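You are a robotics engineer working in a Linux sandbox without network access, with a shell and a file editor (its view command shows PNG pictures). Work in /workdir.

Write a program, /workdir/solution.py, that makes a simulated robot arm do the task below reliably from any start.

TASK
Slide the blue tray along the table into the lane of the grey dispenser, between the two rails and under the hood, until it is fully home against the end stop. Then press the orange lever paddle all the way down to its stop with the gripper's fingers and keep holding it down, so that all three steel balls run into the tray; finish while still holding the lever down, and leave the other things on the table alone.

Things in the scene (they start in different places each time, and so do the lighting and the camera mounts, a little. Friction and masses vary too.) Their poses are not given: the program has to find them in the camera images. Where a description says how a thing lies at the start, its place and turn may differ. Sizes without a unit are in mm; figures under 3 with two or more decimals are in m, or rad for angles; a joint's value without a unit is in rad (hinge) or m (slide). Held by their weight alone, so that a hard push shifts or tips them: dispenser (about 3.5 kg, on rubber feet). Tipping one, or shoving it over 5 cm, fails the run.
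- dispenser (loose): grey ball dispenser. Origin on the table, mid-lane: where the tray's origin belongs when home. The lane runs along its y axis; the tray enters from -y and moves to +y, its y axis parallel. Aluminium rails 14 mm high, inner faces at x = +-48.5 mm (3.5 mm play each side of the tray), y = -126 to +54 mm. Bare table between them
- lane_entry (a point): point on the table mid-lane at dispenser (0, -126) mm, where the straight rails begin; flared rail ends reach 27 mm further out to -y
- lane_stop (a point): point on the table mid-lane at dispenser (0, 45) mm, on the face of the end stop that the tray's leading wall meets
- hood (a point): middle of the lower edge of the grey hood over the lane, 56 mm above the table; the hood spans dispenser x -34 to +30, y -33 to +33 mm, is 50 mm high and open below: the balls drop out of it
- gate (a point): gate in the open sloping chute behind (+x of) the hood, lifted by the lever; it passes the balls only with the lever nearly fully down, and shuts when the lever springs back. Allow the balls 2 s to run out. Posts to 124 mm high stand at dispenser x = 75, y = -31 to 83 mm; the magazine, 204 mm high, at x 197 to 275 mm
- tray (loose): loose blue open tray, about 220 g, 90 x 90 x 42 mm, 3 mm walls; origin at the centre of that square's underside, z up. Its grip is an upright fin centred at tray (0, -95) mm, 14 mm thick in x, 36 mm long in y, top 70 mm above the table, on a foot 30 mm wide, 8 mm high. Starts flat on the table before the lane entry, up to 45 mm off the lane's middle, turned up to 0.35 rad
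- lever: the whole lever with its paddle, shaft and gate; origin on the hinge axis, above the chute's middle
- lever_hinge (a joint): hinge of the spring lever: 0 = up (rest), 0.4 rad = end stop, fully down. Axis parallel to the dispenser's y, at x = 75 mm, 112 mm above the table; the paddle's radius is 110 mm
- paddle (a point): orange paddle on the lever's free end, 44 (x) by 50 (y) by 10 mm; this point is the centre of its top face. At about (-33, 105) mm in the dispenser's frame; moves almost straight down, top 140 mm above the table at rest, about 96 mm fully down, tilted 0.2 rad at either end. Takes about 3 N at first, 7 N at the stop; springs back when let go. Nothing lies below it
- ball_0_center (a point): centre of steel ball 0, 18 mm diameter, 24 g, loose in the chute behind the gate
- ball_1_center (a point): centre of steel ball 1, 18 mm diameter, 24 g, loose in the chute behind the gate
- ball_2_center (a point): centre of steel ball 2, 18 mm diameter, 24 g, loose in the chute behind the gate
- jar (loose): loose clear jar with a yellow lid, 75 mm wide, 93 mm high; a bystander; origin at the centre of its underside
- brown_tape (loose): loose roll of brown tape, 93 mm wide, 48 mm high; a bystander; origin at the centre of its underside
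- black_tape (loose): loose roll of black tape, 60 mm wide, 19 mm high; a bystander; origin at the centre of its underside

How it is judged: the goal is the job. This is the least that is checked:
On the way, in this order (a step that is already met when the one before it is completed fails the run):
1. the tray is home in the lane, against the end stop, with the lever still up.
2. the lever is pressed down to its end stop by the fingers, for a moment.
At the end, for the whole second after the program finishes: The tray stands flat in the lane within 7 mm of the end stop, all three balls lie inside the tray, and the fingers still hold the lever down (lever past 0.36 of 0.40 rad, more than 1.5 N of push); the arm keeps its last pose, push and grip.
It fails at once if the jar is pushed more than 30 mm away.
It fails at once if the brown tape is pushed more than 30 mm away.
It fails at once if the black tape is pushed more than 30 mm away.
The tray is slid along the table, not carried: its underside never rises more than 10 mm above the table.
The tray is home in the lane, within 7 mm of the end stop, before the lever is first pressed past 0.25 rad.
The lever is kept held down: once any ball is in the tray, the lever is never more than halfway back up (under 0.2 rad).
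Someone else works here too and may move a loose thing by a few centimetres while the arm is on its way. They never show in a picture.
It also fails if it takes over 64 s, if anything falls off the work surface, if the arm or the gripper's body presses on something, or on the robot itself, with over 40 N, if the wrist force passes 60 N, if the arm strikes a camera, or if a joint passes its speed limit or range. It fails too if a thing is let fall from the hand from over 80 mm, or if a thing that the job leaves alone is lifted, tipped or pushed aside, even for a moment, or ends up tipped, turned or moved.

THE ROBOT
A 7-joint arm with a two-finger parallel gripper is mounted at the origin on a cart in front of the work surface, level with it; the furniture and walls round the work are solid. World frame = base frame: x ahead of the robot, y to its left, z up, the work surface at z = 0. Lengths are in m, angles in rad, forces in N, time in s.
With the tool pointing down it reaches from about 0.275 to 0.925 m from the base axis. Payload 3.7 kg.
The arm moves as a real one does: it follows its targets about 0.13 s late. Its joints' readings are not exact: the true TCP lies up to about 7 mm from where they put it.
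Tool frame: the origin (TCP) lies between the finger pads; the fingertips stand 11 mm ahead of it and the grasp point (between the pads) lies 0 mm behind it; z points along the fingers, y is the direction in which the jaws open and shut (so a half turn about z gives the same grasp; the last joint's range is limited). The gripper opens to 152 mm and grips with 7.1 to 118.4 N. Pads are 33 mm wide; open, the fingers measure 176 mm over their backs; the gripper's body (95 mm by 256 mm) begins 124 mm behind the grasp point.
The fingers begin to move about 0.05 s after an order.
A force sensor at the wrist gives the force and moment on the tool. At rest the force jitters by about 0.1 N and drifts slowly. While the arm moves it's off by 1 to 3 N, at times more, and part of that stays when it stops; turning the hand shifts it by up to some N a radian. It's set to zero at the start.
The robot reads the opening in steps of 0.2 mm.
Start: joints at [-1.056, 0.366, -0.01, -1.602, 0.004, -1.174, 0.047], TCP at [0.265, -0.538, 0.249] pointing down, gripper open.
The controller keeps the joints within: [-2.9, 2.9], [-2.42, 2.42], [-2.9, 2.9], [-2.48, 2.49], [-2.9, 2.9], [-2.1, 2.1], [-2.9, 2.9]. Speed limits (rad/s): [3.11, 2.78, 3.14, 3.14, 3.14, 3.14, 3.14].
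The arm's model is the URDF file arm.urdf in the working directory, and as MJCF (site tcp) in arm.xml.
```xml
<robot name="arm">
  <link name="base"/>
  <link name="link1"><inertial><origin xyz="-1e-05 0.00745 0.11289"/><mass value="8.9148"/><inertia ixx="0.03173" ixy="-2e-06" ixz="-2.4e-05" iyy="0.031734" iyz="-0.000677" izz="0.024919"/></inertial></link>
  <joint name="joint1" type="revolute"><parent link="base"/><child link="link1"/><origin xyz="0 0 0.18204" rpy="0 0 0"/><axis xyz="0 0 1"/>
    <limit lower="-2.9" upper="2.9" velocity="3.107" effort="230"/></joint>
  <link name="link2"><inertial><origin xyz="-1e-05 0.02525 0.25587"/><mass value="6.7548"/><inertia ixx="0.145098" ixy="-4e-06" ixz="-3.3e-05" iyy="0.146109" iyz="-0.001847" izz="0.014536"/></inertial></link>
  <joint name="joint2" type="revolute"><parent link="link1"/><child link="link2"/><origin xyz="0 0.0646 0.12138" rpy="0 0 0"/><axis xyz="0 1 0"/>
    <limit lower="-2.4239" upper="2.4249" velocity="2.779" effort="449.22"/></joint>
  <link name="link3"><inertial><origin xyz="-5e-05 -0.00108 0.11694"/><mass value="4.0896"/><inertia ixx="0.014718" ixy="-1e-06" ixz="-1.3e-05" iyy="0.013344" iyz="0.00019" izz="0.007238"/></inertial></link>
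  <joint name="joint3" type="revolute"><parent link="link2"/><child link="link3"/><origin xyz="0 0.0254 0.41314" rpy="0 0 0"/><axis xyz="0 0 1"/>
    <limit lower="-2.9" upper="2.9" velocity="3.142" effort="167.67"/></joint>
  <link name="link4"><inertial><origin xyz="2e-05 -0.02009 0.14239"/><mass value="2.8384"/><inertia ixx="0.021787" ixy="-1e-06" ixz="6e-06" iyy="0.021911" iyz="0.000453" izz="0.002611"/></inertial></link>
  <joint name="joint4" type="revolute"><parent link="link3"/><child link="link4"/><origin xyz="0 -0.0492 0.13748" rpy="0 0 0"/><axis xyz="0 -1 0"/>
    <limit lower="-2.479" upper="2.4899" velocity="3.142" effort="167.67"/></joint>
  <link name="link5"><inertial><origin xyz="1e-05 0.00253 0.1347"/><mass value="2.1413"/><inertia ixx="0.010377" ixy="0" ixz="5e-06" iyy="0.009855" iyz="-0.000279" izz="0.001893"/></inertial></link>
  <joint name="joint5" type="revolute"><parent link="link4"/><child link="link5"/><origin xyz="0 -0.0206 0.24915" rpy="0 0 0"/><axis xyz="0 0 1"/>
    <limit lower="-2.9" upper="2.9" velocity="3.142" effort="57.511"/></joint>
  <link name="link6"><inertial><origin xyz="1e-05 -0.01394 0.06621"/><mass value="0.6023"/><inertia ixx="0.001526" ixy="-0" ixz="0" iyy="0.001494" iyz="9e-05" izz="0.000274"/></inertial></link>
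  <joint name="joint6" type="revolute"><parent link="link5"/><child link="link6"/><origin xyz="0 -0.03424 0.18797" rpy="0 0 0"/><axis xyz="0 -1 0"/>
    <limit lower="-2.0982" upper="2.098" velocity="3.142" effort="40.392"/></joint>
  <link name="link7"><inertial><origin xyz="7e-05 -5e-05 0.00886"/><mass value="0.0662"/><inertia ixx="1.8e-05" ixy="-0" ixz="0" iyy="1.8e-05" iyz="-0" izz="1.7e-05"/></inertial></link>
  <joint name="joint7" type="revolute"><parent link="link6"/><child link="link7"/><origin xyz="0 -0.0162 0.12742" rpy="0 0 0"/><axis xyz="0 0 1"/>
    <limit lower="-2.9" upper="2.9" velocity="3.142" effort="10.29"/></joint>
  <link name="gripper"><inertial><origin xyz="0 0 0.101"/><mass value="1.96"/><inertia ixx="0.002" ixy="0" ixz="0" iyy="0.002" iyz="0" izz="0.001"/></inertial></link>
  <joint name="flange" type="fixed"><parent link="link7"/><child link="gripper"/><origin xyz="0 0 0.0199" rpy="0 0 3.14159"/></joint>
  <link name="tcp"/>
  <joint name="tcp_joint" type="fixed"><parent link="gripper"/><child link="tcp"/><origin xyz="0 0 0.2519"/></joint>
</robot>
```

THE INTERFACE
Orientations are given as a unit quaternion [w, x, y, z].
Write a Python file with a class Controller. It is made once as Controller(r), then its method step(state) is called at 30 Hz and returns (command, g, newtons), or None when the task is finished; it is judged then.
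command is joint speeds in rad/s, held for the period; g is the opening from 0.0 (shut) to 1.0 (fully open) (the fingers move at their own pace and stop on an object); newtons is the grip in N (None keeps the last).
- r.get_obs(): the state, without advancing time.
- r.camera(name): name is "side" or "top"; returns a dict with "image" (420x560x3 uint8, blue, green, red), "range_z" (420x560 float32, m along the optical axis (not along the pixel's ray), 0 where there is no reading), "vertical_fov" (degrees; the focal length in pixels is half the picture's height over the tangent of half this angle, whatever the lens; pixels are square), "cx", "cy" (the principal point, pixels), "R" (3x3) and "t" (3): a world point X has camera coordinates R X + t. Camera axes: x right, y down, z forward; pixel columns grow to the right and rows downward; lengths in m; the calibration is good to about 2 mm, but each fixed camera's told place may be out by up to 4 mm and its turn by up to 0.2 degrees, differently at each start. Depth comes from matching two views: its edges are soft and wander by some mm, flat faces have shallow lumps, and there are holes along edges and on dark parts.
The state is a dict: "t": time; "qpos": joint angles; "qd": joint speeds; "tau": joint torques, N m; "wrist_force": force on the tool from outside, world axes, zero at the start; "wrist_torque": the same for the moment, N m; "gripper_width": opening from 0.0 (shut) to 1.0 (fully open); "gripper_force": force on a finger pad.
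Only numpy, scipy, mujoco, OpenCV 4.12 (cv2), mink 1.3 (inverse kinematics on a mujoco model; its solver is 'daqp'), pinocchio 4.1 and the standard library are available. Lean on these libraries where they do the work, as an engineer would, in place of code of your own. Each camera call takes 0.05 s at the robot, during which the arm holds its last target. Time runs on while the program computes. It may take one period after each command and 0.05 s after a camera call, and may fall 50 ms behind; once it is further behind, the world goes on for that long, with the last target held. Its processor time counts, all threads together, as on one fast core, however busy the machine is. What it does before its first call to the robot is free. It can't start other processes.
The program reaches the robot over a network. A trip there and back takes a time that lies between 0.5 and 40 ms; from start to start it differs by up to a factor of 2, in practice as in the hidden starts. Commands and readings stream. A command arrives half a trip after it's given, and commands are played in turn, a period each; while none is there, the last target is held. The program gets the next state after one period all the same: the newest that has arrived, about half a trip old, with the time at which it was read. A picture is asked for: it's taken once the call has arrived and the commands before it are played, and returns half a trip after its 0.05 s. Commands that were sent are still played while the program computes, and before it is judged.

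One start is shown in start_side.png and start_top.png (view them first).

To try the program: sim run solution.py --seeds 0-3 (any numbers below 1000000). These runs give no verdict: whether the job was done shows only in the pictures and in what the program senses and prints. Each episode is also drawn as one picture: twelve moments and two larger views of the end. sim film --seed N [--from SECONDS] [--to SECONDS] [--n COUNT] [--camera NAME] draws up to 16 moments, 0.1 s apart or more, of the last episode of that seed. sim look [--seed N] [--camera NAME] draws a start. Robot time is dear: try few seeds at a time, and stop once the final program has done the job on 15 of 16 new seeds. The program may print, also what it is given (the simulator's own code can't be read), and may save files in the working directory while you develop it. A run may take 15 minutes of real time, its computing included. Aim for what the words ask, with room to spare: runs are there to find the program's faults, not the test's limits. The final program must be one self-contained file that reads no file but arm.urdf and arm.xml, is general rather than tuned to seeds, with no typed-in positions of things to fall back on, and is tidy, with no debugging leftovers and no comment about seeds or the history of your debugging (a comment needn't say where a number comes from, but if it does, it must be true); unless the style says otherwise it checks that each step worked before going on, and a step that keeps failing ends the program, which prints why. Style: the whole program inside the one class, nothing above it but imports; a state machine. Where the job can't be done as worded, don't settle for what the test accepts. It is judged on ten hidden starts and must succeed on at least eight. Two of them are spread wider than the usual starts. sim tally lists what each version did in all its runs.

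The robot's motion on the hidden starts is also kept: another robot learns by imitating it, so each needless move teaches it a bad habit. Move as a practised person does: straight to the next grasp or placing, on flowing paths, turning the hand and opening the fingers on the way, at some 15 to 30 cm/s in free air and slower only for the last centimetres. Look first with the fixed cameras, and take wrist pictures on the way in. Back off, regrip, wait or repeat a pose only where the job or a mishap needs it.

View /workdir/start_side.png

View /workdir/start_top.png

```bash
cd /workdir; ls -la; cat arm.xml; sim --help; nproc
```

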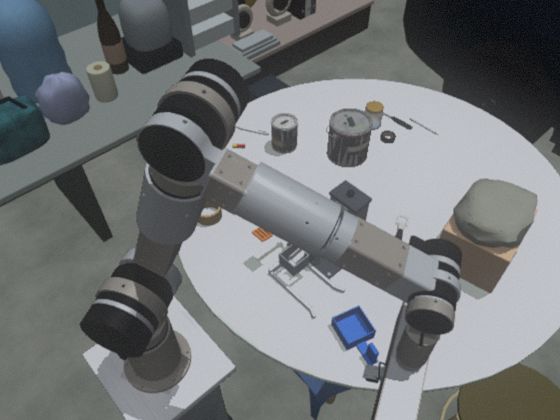

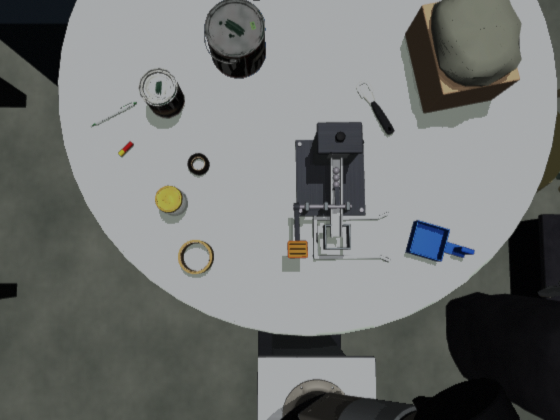

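```text
total 628
drwxr-xr-x  3 agent agent   4096 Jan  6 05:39 .
drwxr-xr-x 23 root  root    4096 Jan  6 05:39 ..
-rw-r--r--  1 agent agent   3485 Jan  1  1970 arm.urdf
-rw-r--r--  1 agent agent   2421 Jan  1  1970 arm.xml
drwxr-xr-x  2 agent agent   4096 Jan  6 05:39 pics
-rw-r--r--  1 agent agent 388217 Jan  1  1970 start_side.png
-rw-r--r--  1 agent agent 232013 Jan  1  1970 start_top.png
<mujoco model="arm">
  <compiler angle="radian" eulerseq="XYZ"/>
  <worldbody>
    <body name="link1" pos="0 0 0.18204" euler="0 0 0">
      <joint name="joint1" axis="0 0 1" range="-2.9 2.9" armature="7.8"/>
      <inertial pos="-1e-05 0.00745 0.11289" mass="8.9148" fullinertia="0.03173 0.031734 0.024919 -2e-06 -2.4e-05 -0.000677"/>
      <body name="link2" pos="0 0.0646 0.12138" euler="0 0 0">
        <joint name="joint2" axis="0 1 0" range="-2.4239 2.4249" armature="20.4"/>
        <inertial pos="-1e-05 0.02525 0.25587" mass="6.7548" fullinertia="0.145098 0.146109 0.014536 -4e-06 -3.3e-05 -0.001847"/>
        <body name="link3" pos="0 0.0254 0.41314" euler="0 0 0">
          <joint name="joint3" axis="0 0 1" range="-2.9 2.9" armature="4.38"/>
          <inertial pos="-5e-05 -0.00108 0.11694" mass="4.0896" fullinertia="0.014718 0.013344 0.007238 -1e-06 -1.3e-05 0.00019"/>
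          <body name="link4" pos="0 -0.0492 0.13748" euler="0 0 0">
            <joint name="joint4" axis="0 -1 0" range="-2.479 2.4899" armature="2.67"/>
            <inertial pos="2e-05 -0.02009 0.14239" mass="2.8384" fullinertia="0.021787 0.021911 0.002611 -1e-06 6e-06 0.000453"/>
            <body name="link5" pos="0 -0.0206 0.24915" euler="0 0 0">
              <joint name="joint5" axis="0 0 1" range="-2.9 2.9" armature="0.292"/>
              <inertial pos="1e-05 0.00253 0.1347" mass="2.1413" fullinertia="0.010377 0.009855 0.001893 0 5e-06 -0.000279"/>
              <body name="link6" pos="0 -0.03424 0.18797" euler="0 0 0">
                <joint name="joint6" axis="0 -1 0" range="-2.0982 2.098" armature="0.275"/>
                <inertial pos="1e-05 -0.01394 0.06621" mass="0.6023" fullinertia="0.001526 0.001494 0.000274 -0 0 9e-05"/>
                <body name="link7" pos="0 -0.0162 0.12742" euler="0 0 0">
                  <joint name="joint7" axis="0 0 1" range="-2.9 2.9" armature="0.0347"/>
                  <inertial pos="7e-05 -5e-05 0.00886" mass="0.0662" fullinertia="1.8e-05 1.8e-05 1.7e-05 -0 0 -0"/>
                  <body name="gripper" pos="0 0 0.0199" euler="0 0 3.14159">
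                    <inertial pos="0 0 0.101" mass="1.96" diaginertia="0.002 0.002 0.001"/>
                    <site name="tcp" pos="0 0 0.2519"/>
                  </body>
                </body>
              </body>
            </body>
          </body>
        </body>
      </body>
    </body>
  </worldbody>
</mujoco>usage: sim [-h] {run,look,film,tally} ...

positional arguments:
  {run,look,film,tally}

options:
  -h, --help            show this help message and exit
4
```

```bash
cd /workdir; sim run --help; sim look --help; sim film --help; mkdir -p dev data
cat > dev/probe.py <<'E'
import numpy as np, pickle, os, time
class Controller:
    def __init__(s, r):
        d={'obs':r.get_obs()}
        for n in ('top','side'):
            d[n]=[r.camera(n) for _ in range(3)]
        pickle.dump(d,open('/workdir/data/s_%d.pkl'%time.time_ns(),'wb'))
        print(d['obs'], {k:v for k,v in d['top'][0].items() if k not in('image','range_z')}, {k:v for k,v in d['side'][0].items() if k not in('image','range_z')})
    def step(s, st): return None
E
sim run dev/probe.py --seeds 0-1; ls data pics
```

```text
usage: sim run [-h] [--seeds SEEDS] [--film] program

positional arguments:
  program

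options:
  -h, --help     show this help message and exit
  --seeds SEEDS
  --film
usage: sim look [-h] [--seed SEED] [--camera CAMERA]

options:
  -h, --help       show this help message and exit
  --seed SEED
  --camera CAMERA
usage: sim film [-h] [--seed SEED] [--from START] [--to STOP] [--n N]
                [--camera CAMERA]

options:
  -h, --help       show this help message and exit
  --seed SEED
  --from START
  --to STOP
  --n N
  --camera CAMERA
seed 0: ran (1.62 s)
  peaks (forces smoothed over 0.04 s; joint_speed as a share of its limit): {'wrist_N': 0.05, 'joint_speed': 0.0}
  printed:
    {'t': 0.0, 'qpos': array([-1.05620526,  0.36685516, -0.00999746, -1.60257393,  0.00402807,
           -1.17371194,  0.04681056]), 'qd': array([-1.14416072e-03, -3.32672215e-04, -6.77760279e-04,  6.66099877e-05,
            3.14643728e-04,  1.59383248e-03,  2.66724692e-04]), 'tau': array([-1.52162021e-02, -4.97647545e+01, -2.33216689e+00,  2.87149503e+01,
           -1.12244231e+00, -1.28596576e-02,  1.40857744e-02]), 'wrist_force': array([0., 0., 0.]), 'wrist_torque': array([-0.00165816, -0.00107256, -0.00249413]), 'gripper_force': 0.0, 'gripper_width': 1.0000655823714586} {'vertical_fov': 44.613591608717506, 'cx': 271.5190554689869, 'cy': 210.30362693966376, 'R': array([[ 0.00409081, -0.99998981,  0.00190673],
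           [-0.99533676, -0.00425552, -0.09636714],
           [ 0.09637428, -0.00150362, -0.99534403]]), 't': array([0.1295886 , 0.56589831, 1.3667302 ])} {'vertical_fov': 46.720447292076216, 'cx': 275.7743272107922, 'cy': 213.93324373251343, 'R': array([[ 0.72168525, -0.69205177, -0.01532153],
           [-0.53115419, -0.53943302, -0.65336609],
           [ 0.44389822,  0.47966276, -0.75688705]]), 't': array([-0.3160391 ,  0.4128334 ,  1.32114466])}
seed 1: ran (1.62 s)
  peaks (forces smoothed over 0.04 s; joint_speed as a share of its limit): {'wrist_N': 0.05, 'joint_speed': 0.0}
  printed:
    {'t': 0.0, 'qpos': array([-1.05619845,  0.36686141, -0.01000697, -1.60258072,  0.00403   ,
           -1.17369391,  0.04679708]), 'qd': array([-9.94923931e-04,  4.63357868e-05,  1.26932344e-03,  9.49487491e-04,
            4.42749590e-04,  8.19177055e-04,  5.59106756e-04]), 'tau': array([-1.31668962e-02, -4.97495057e+01, -2.32483624e+00,  2.87331023e+01,
           -1.10885889e+00, -7.00305700e-03,  1.38470195e-02]), 'wrist_force': array([0., 0., 0.]), 'wrist_torque': array([ 0.00246123, -0.00563119,  0.00166604]), 'gripper_force': 0.0, 'gripper_width': 1.0000655823714586} {'vertical_fov': 44.613591608717506, 'cx': 271.5190554689869, 'cy': 210.30362693966376, 'R': array([[-0.01934682, -0.99979169,  0.0065016 ],
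           [-0.99724158,  0.01883059, -0.07179586],
           [ 0.07165848, -0.00787268, -0.99739816]]), 't': array([0.12178296, 0.53111595, 1.3780031 ])} {'vertical_fov': 46.720447292076216, 'cx': 275.7743272107922, 'cy': 213.93324373251343, 'R': array([[ 0.73062416, -0.68275236, -0.00612779],
           [-0.53140611, -0.56298512, -0.63297338],
           [ 0.42871422,  0.46572199, -0.77414931]]), 't': array([-0.32968297,  0.39894881,  1.33992871])}
2 run
data:
s_1799214007996274968.pkl
s_1799214008000130844.pkl

pics:
```

```bash
cd /workdir; for s in 2 3 4 5 6 7; do sim look --seed $s --camera top; done; ls pics; sim tally
cat > dev/v.py <<'E'
import pickle,glob,cv2,numpy as np
def cloud(c):
    z=c['range_z'];f=210/np.tan(np.radians(c['vertical_fov'])/2)
    v,u=np.mgrid[:420,:560]
    P=np.dstack([(u-c['cx'])/f*z,(v-c['cy'])/f*z,z])
    return (P-c['t'])@c['R']
rows=[]
for f in sorted(glob.glob('data/s_*'))[:2]:
    d=pickle.load(open(f,'rb'));c=d['top'][0]
    W=cloud(c);h=W[...,2].copy()
    col=cv2.applyColorMap(np.clip((h+.02)/.17*255,0,255).astype('u1'),cv2.COLORMAP_TURBO);col[c['range_z']==0]=0
    sl=np.s_[110:290,270:490]
    rows.append(np.hstack([cv2.resize(x[sl],None,fx=4,fy=4,interpolation=cv2.INTER_CUBIC if i==0 else cv2.INTER_NEAREST) for i,x in enumerate((c['image'],col))]))
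    print(np.std(d['top'][0]['range_z'][280:300,250:300]-d['top'][1]['range_z'][280:300,250:300]),h[280:300,250:300].mean(),h[280:300,250:300].std())
cv2.imwrite('v.png',np.vstack(rows))
E
python3 dev/v.py
```

View /workdir/v.png

```text
picture: /workdir/pics/look_1.png
picture: /workdir/pics/look_2.png
picture: /workdir/pics/look_3.png
picture: /workdir/pics/look_4.png
picture: /workdir/pics/look_5.png
picture: /workdir/pics/look_6.png
look_1.png
look_2.png
look_3.png
look_4.png
look_5.png
look_6.png
version 1, dev/probe.py: 2 runs, on seeds 0-1; peak wrist force 0 N, highest fall 0 mm, largest shift of a thing to be left alone 0 mm
The program as it stands hasn't run.
0.076307684 0.006905033392999316 0.0039012228124366086
0.18245633 0.012461438380132524 0.13339463437838533
```

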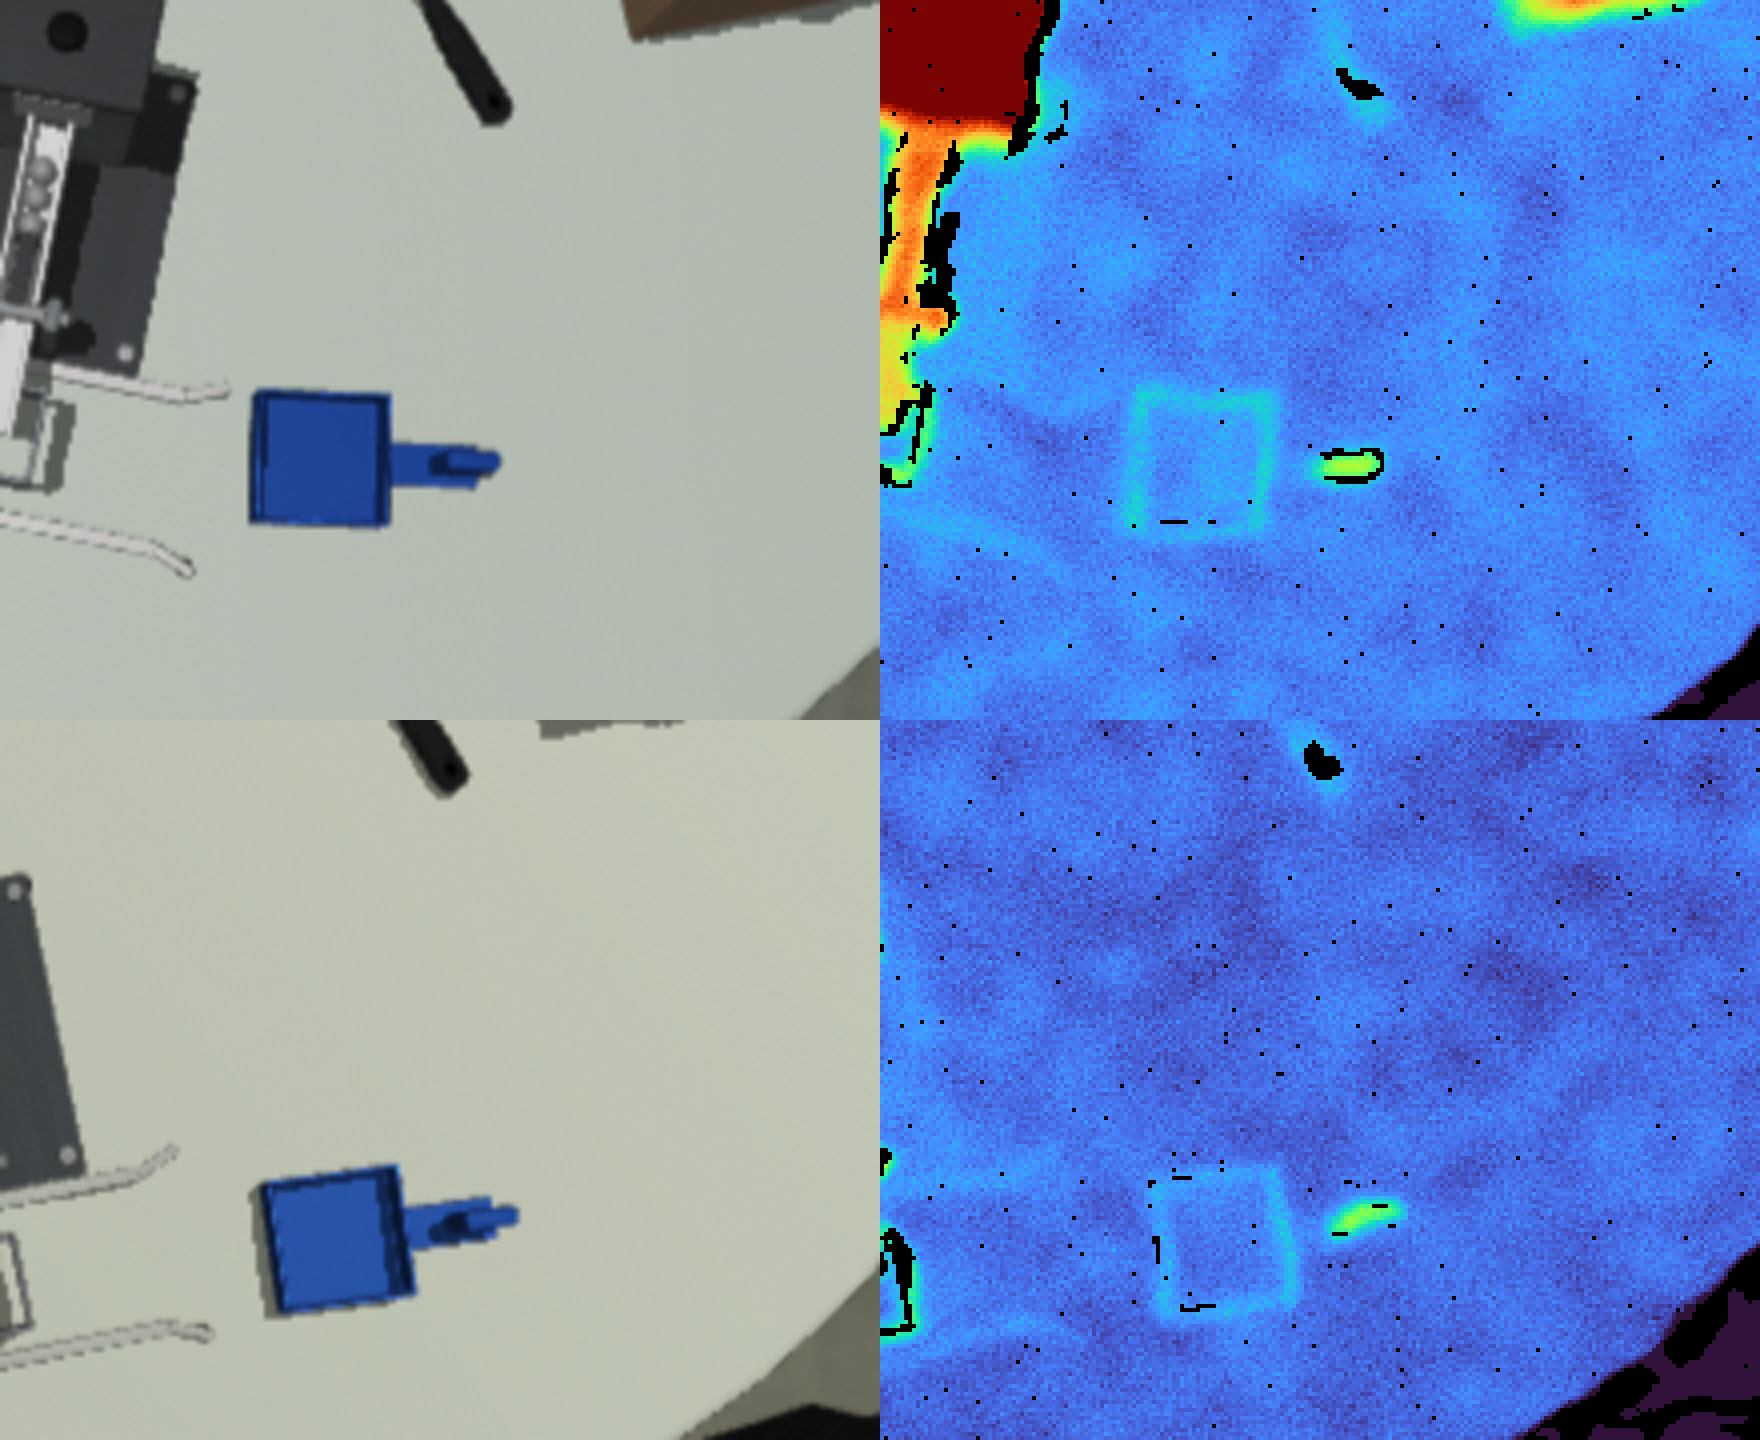

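```bash
cd /workdir; python3 -c "
import cv2,numpy as np
I=[cv2.imread(f'pics/look_{i}.png') for i in range(1,7)];print(I[0].shape)
cv2.imwrite('v.png',np.vstack([np.hstack(I[:3]),np.hstack(I[3:])]))
"
cat > dev/v2.py <<'E'
import pickle,glob,cv2,numpy as np
rows=[]
for f in sorted(glob.glob('data/s_*'))[:2]:
    d=pickle.load(open(f,'rb'))
    a=d['top'][0]['image'][100:290,220:410]; b=d['side'][0]['image'][180:370,210:400]
    rows.append(np.hstack([cv2.resize(x,None,fx=4.5,fy=4.5,interpolation=cv2.INTER_CUBIC) for x in (a,b)]))
    for n in d:
        if n!='obs': c=d[n][0];print(n,-c['R'].T@c['t'])
cv2.imwrite('v2.png',np.vstack(rows))
E
python3 dev/v2.py
```

View /workdir/v.png

View /workdir/v2.png

```text
(420, 560, 3)
top [0.43101163 0.13405051 1.41465366]
side [-0.13909482 -0.62972335  1.26484642]
top [0.43326141 0.12260495 1.4117579 ]
side [-0.12156831 -0.62452385  1.28780863]
```

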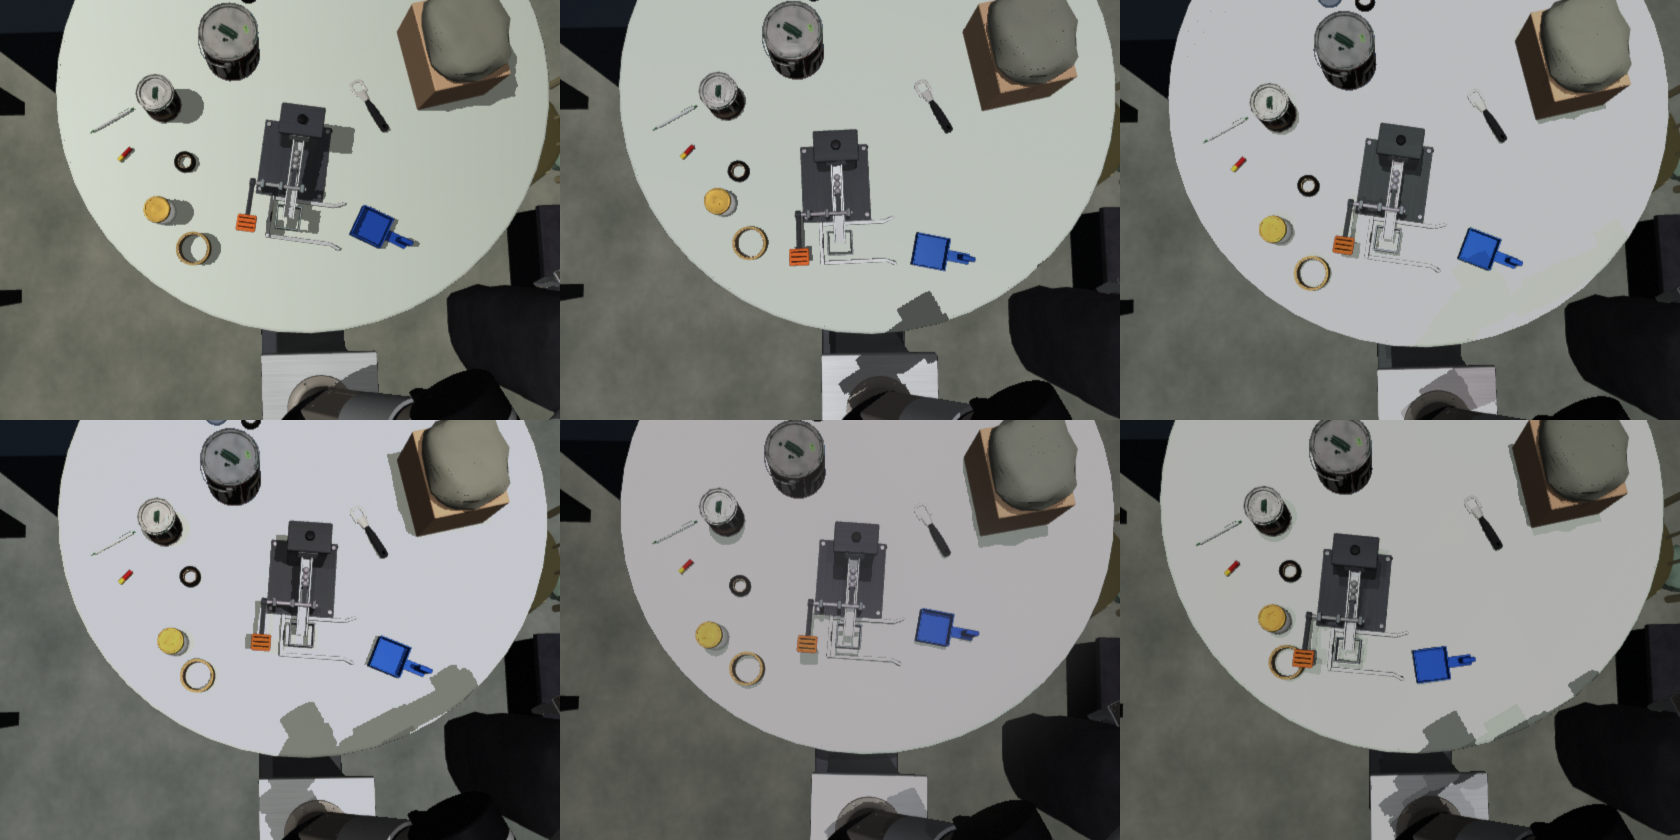

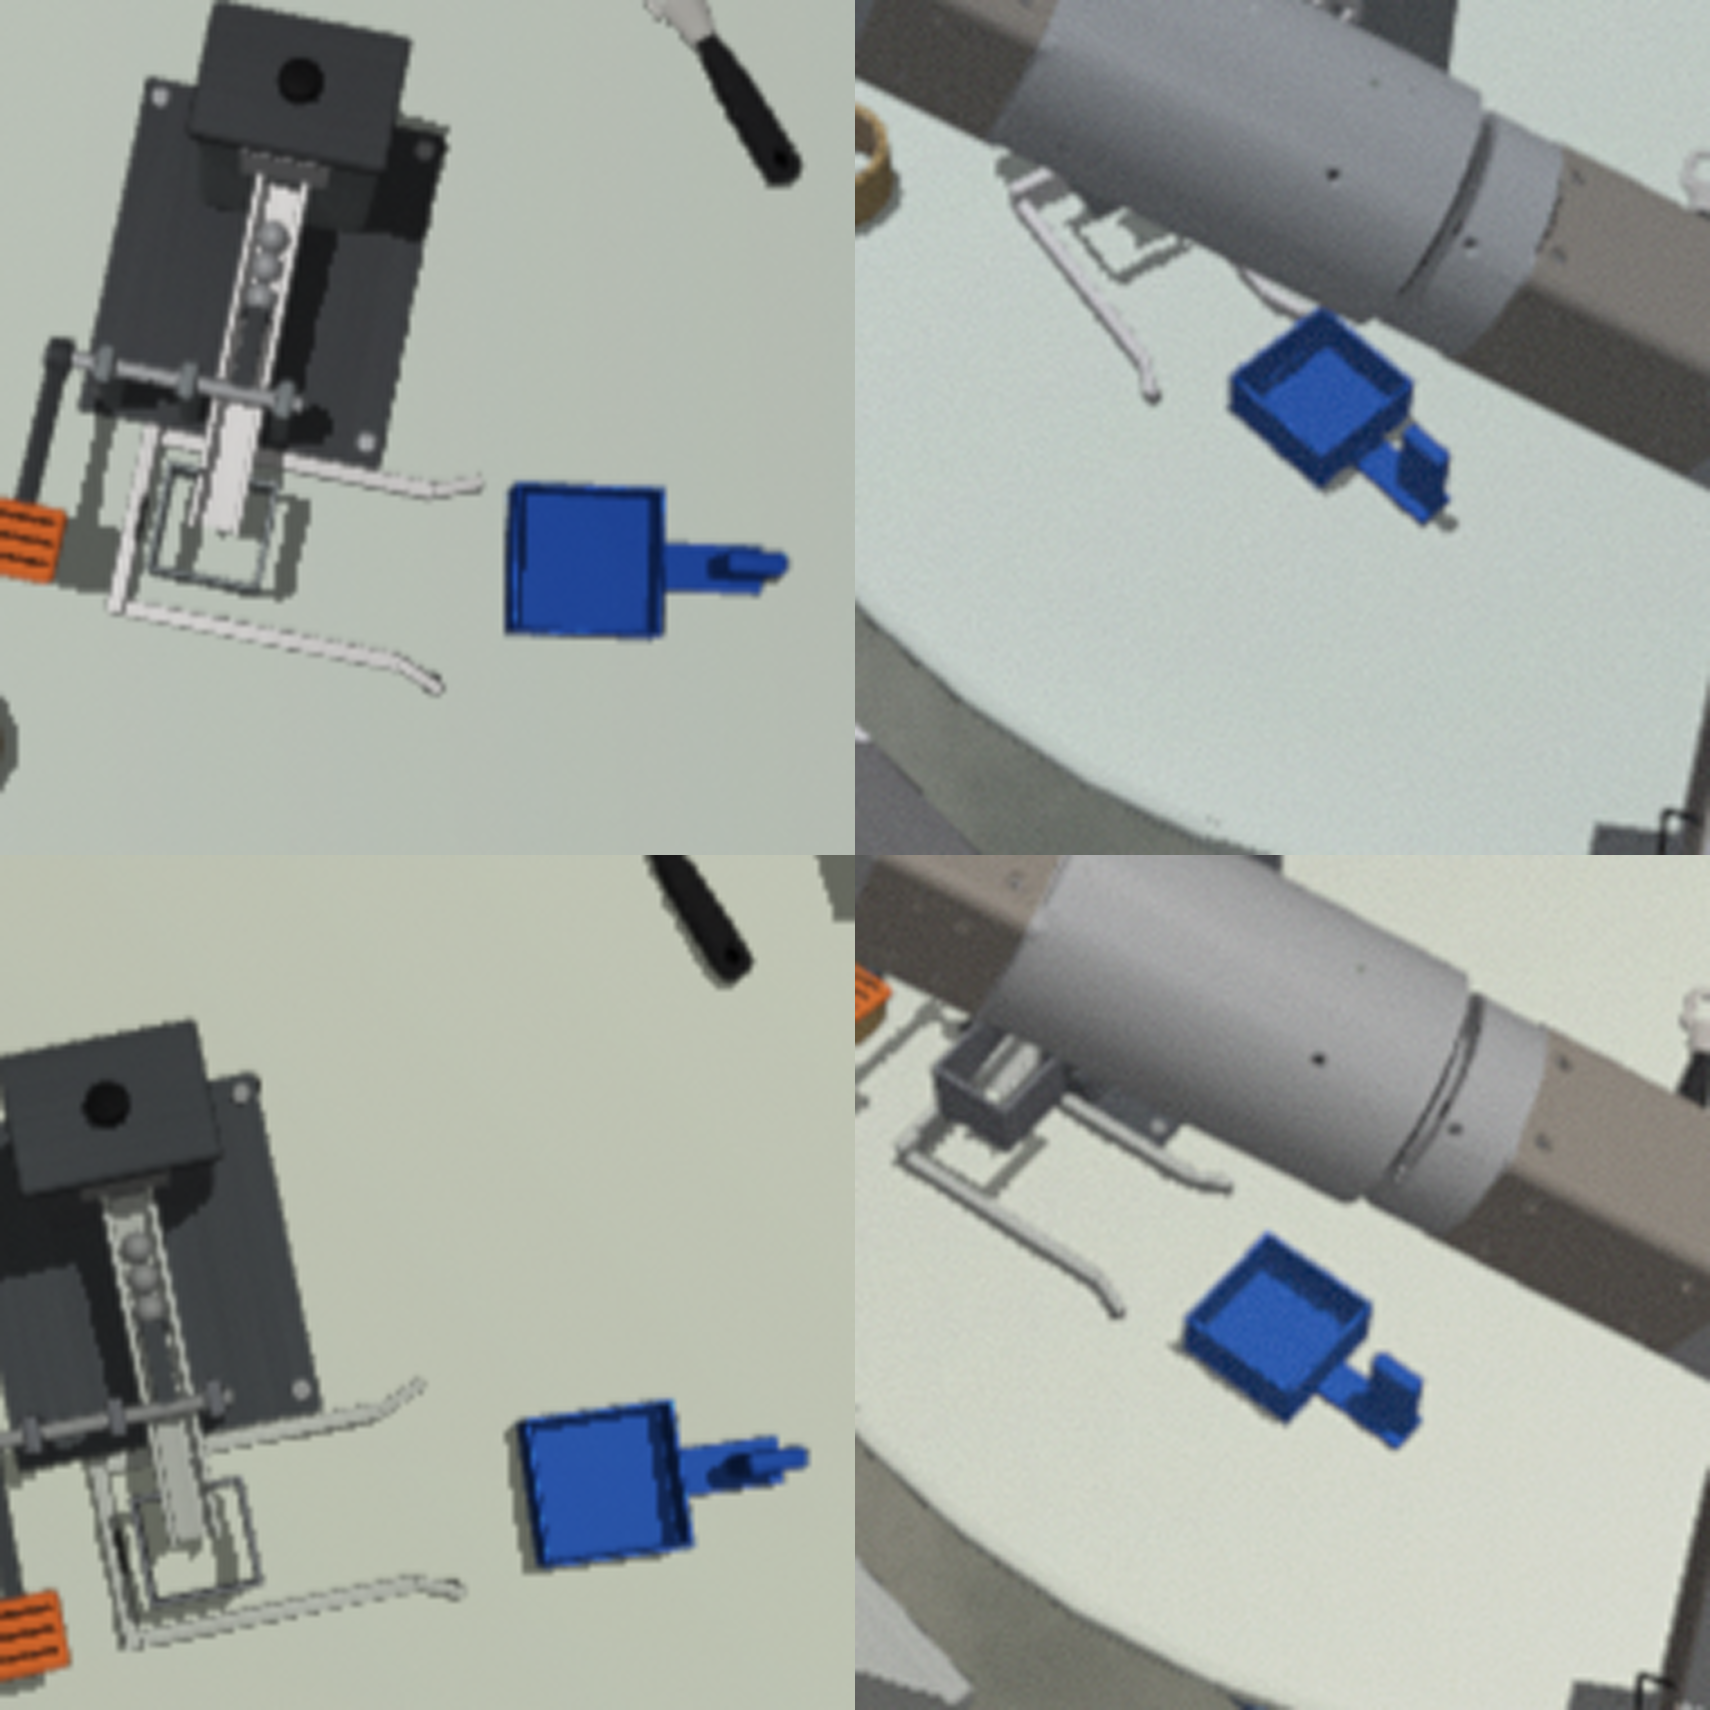

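```bash
cd /workdir; cat > dev/c.py <<'E'
import pickle,glob,cv2,numpy as np
def F(c): return 210/np.tan(np.radians(c['vertical_fov'])/2)
def proj(c,X):
    P=X@c['R'].T+c['t']; return P[...,:2]/P[...,2:]*F(c)+[c['cx'],c['cy']]
def back(c,uv,z):
    d=np.array([(uv[0]-c['cx'])/F(c),(uv[1]-c['cy'])/F(c),1])@c['R'];o=-c['R'].T@c['t'];return o+d*(z-o[2])/d[2]
def cloud(c):
    z=c['range_z'];f=F(c);v,u=np.mgrid[:420,:560]
    return (np.dstack([(u-c['cx'])/f*z,(v-c['cy'])/f*z,z])-c['t'])@c['R']
def place(p,L):
    cs,sn=np.cos(p[2]),np.sin(p[2]);return L@np.array([[cs,sn,0],[-sn,cs,0],[0,0,1]])+[p[0],p[1],0]
def ortho(c,p,z,img=None,S=2.5,xr=(-80,300),yr=(-170,150),grid=True):
    xs=np.arange(xr[1],xr[0],-1/S)/1e3;ys=np.arange(yr[1],yr[0],-1/S)/1e3
    X,Y=np.meshgrid(xs,ys,indexing='ij');uv=proj(c,place(p,np.dstack([X,Y,X*0+z]))).astype('f4')
    o=cv2.remap(c['image'] if img is None else img,uv[...,0],uv[...,1],cv2.INTER_CUBIC)
    if grid:
        o=(255*(o/255)**.7).astype('u1');g=o.copy()
        for x in range(xr[0],xr[1],20):
            r=int((xr[1]-x)*S);cv2.line(g,(0,r),(9999,r),(0,0,255));cv2.putText(o,str(x),(0,r),0,.4,(0,0,255))
        for y in range(-400,400,20):
            r=int((yr[1]-y)*S);cv2.line(g,(r,0),(r,9999),(0,0,255));cv2.putText(o,str(y),(r,12),0,.4,(0,0,255))
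        o=cv2.addWeighted(o,.75,g,.25,0)
    return o
E
cat > dev/m.py <<'E'
from c import *
rows=[]
for f in sorted(glob.glob('data/s_*'))[:2]:
    d=pickle.load(open(f,'rb'));c=d['top'][0]
    c['image']=np.mean([x['image'] for x in d['top']],0).astype('u1')
    hsv=cv2.cvtColor(c['image'],cv2.COLOR_BGR2HSV);W=cloud(c)
    m=(hsv[...,0]<16)&(hsv[...,1]>150)&(abs(W[...,2]-.13)<.06)&(W[...,0]<.6)&(c['range_z']>0)
    m=cv2.morphologyEx(m.astype('u1'),cv2.MORPH_CLOSE,np.ones((5,5)))
    n,l,s,ce=cv2.connectedComponentsWithStats(m);i=1+s[1:,4].argmax();P=back(c,ce[i],.14);print(P,s[i],np.median(W[l==i][:,2]), np.median(hsv[l==i],0))
    m=(abs(W[...,2]-.21)<.03)&(np.linalg.norm(W[...,:2]-P[:2],axis=2)<.38)&(W[...,0]>P[0]+.1)&(c['range_z']>0)
    n,l,s,ce=cv2.connectedComponentsWithStats(m.astype('u1'));i=1+s[1:,4].argmax();M=back(c,ce[i],.204);print(M,s[i],np.linalg.norm((M-P)[:2]),np.percentile(W[l==i][:,2],[10,50,90,99]))
    yaw=np.arctan2(*(M-P)[1::-1])-np.arctan2(-105,269)
    p=np.r_[(P-place([0,0,yaw],np.array([-.033,.105,0])))[:2],yaw];print(p)
    rows.append(np.hstack([ortho(c,p,.012),ortho(c,p,.204)]))
cv2.imwrite('v.png',np.vstack(rows))
E
python3 dev/m.py
```

View /workdir/v.png

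```text
[0.53304221 0.25029175 0.14      ] [215 211  20  17 246] 0.1433180034703428 [ 10. 202. 176.]
[0.76699671 0.09688516 0.204     ] [ 264  105   45   33 1149] 0.27976470250392926 [0.18857854 0.19687614 0.20254495 0.21031719]
[ 0.54362251  0.14073785 -0.20823321]
[0.37275957 0.23229261 0.14      ] [214 264  21  17 289] 0.13889417961167658 [ 10. 202. 180.]
[0.64758938 0.17740763 0.204     ] [ 222  141   43   33 1053] 0.28025663625501485 [0.18531238 0.19065598 0.19626717 0.20480424]
[0.42354025 0.13464363 0.17503421]
```

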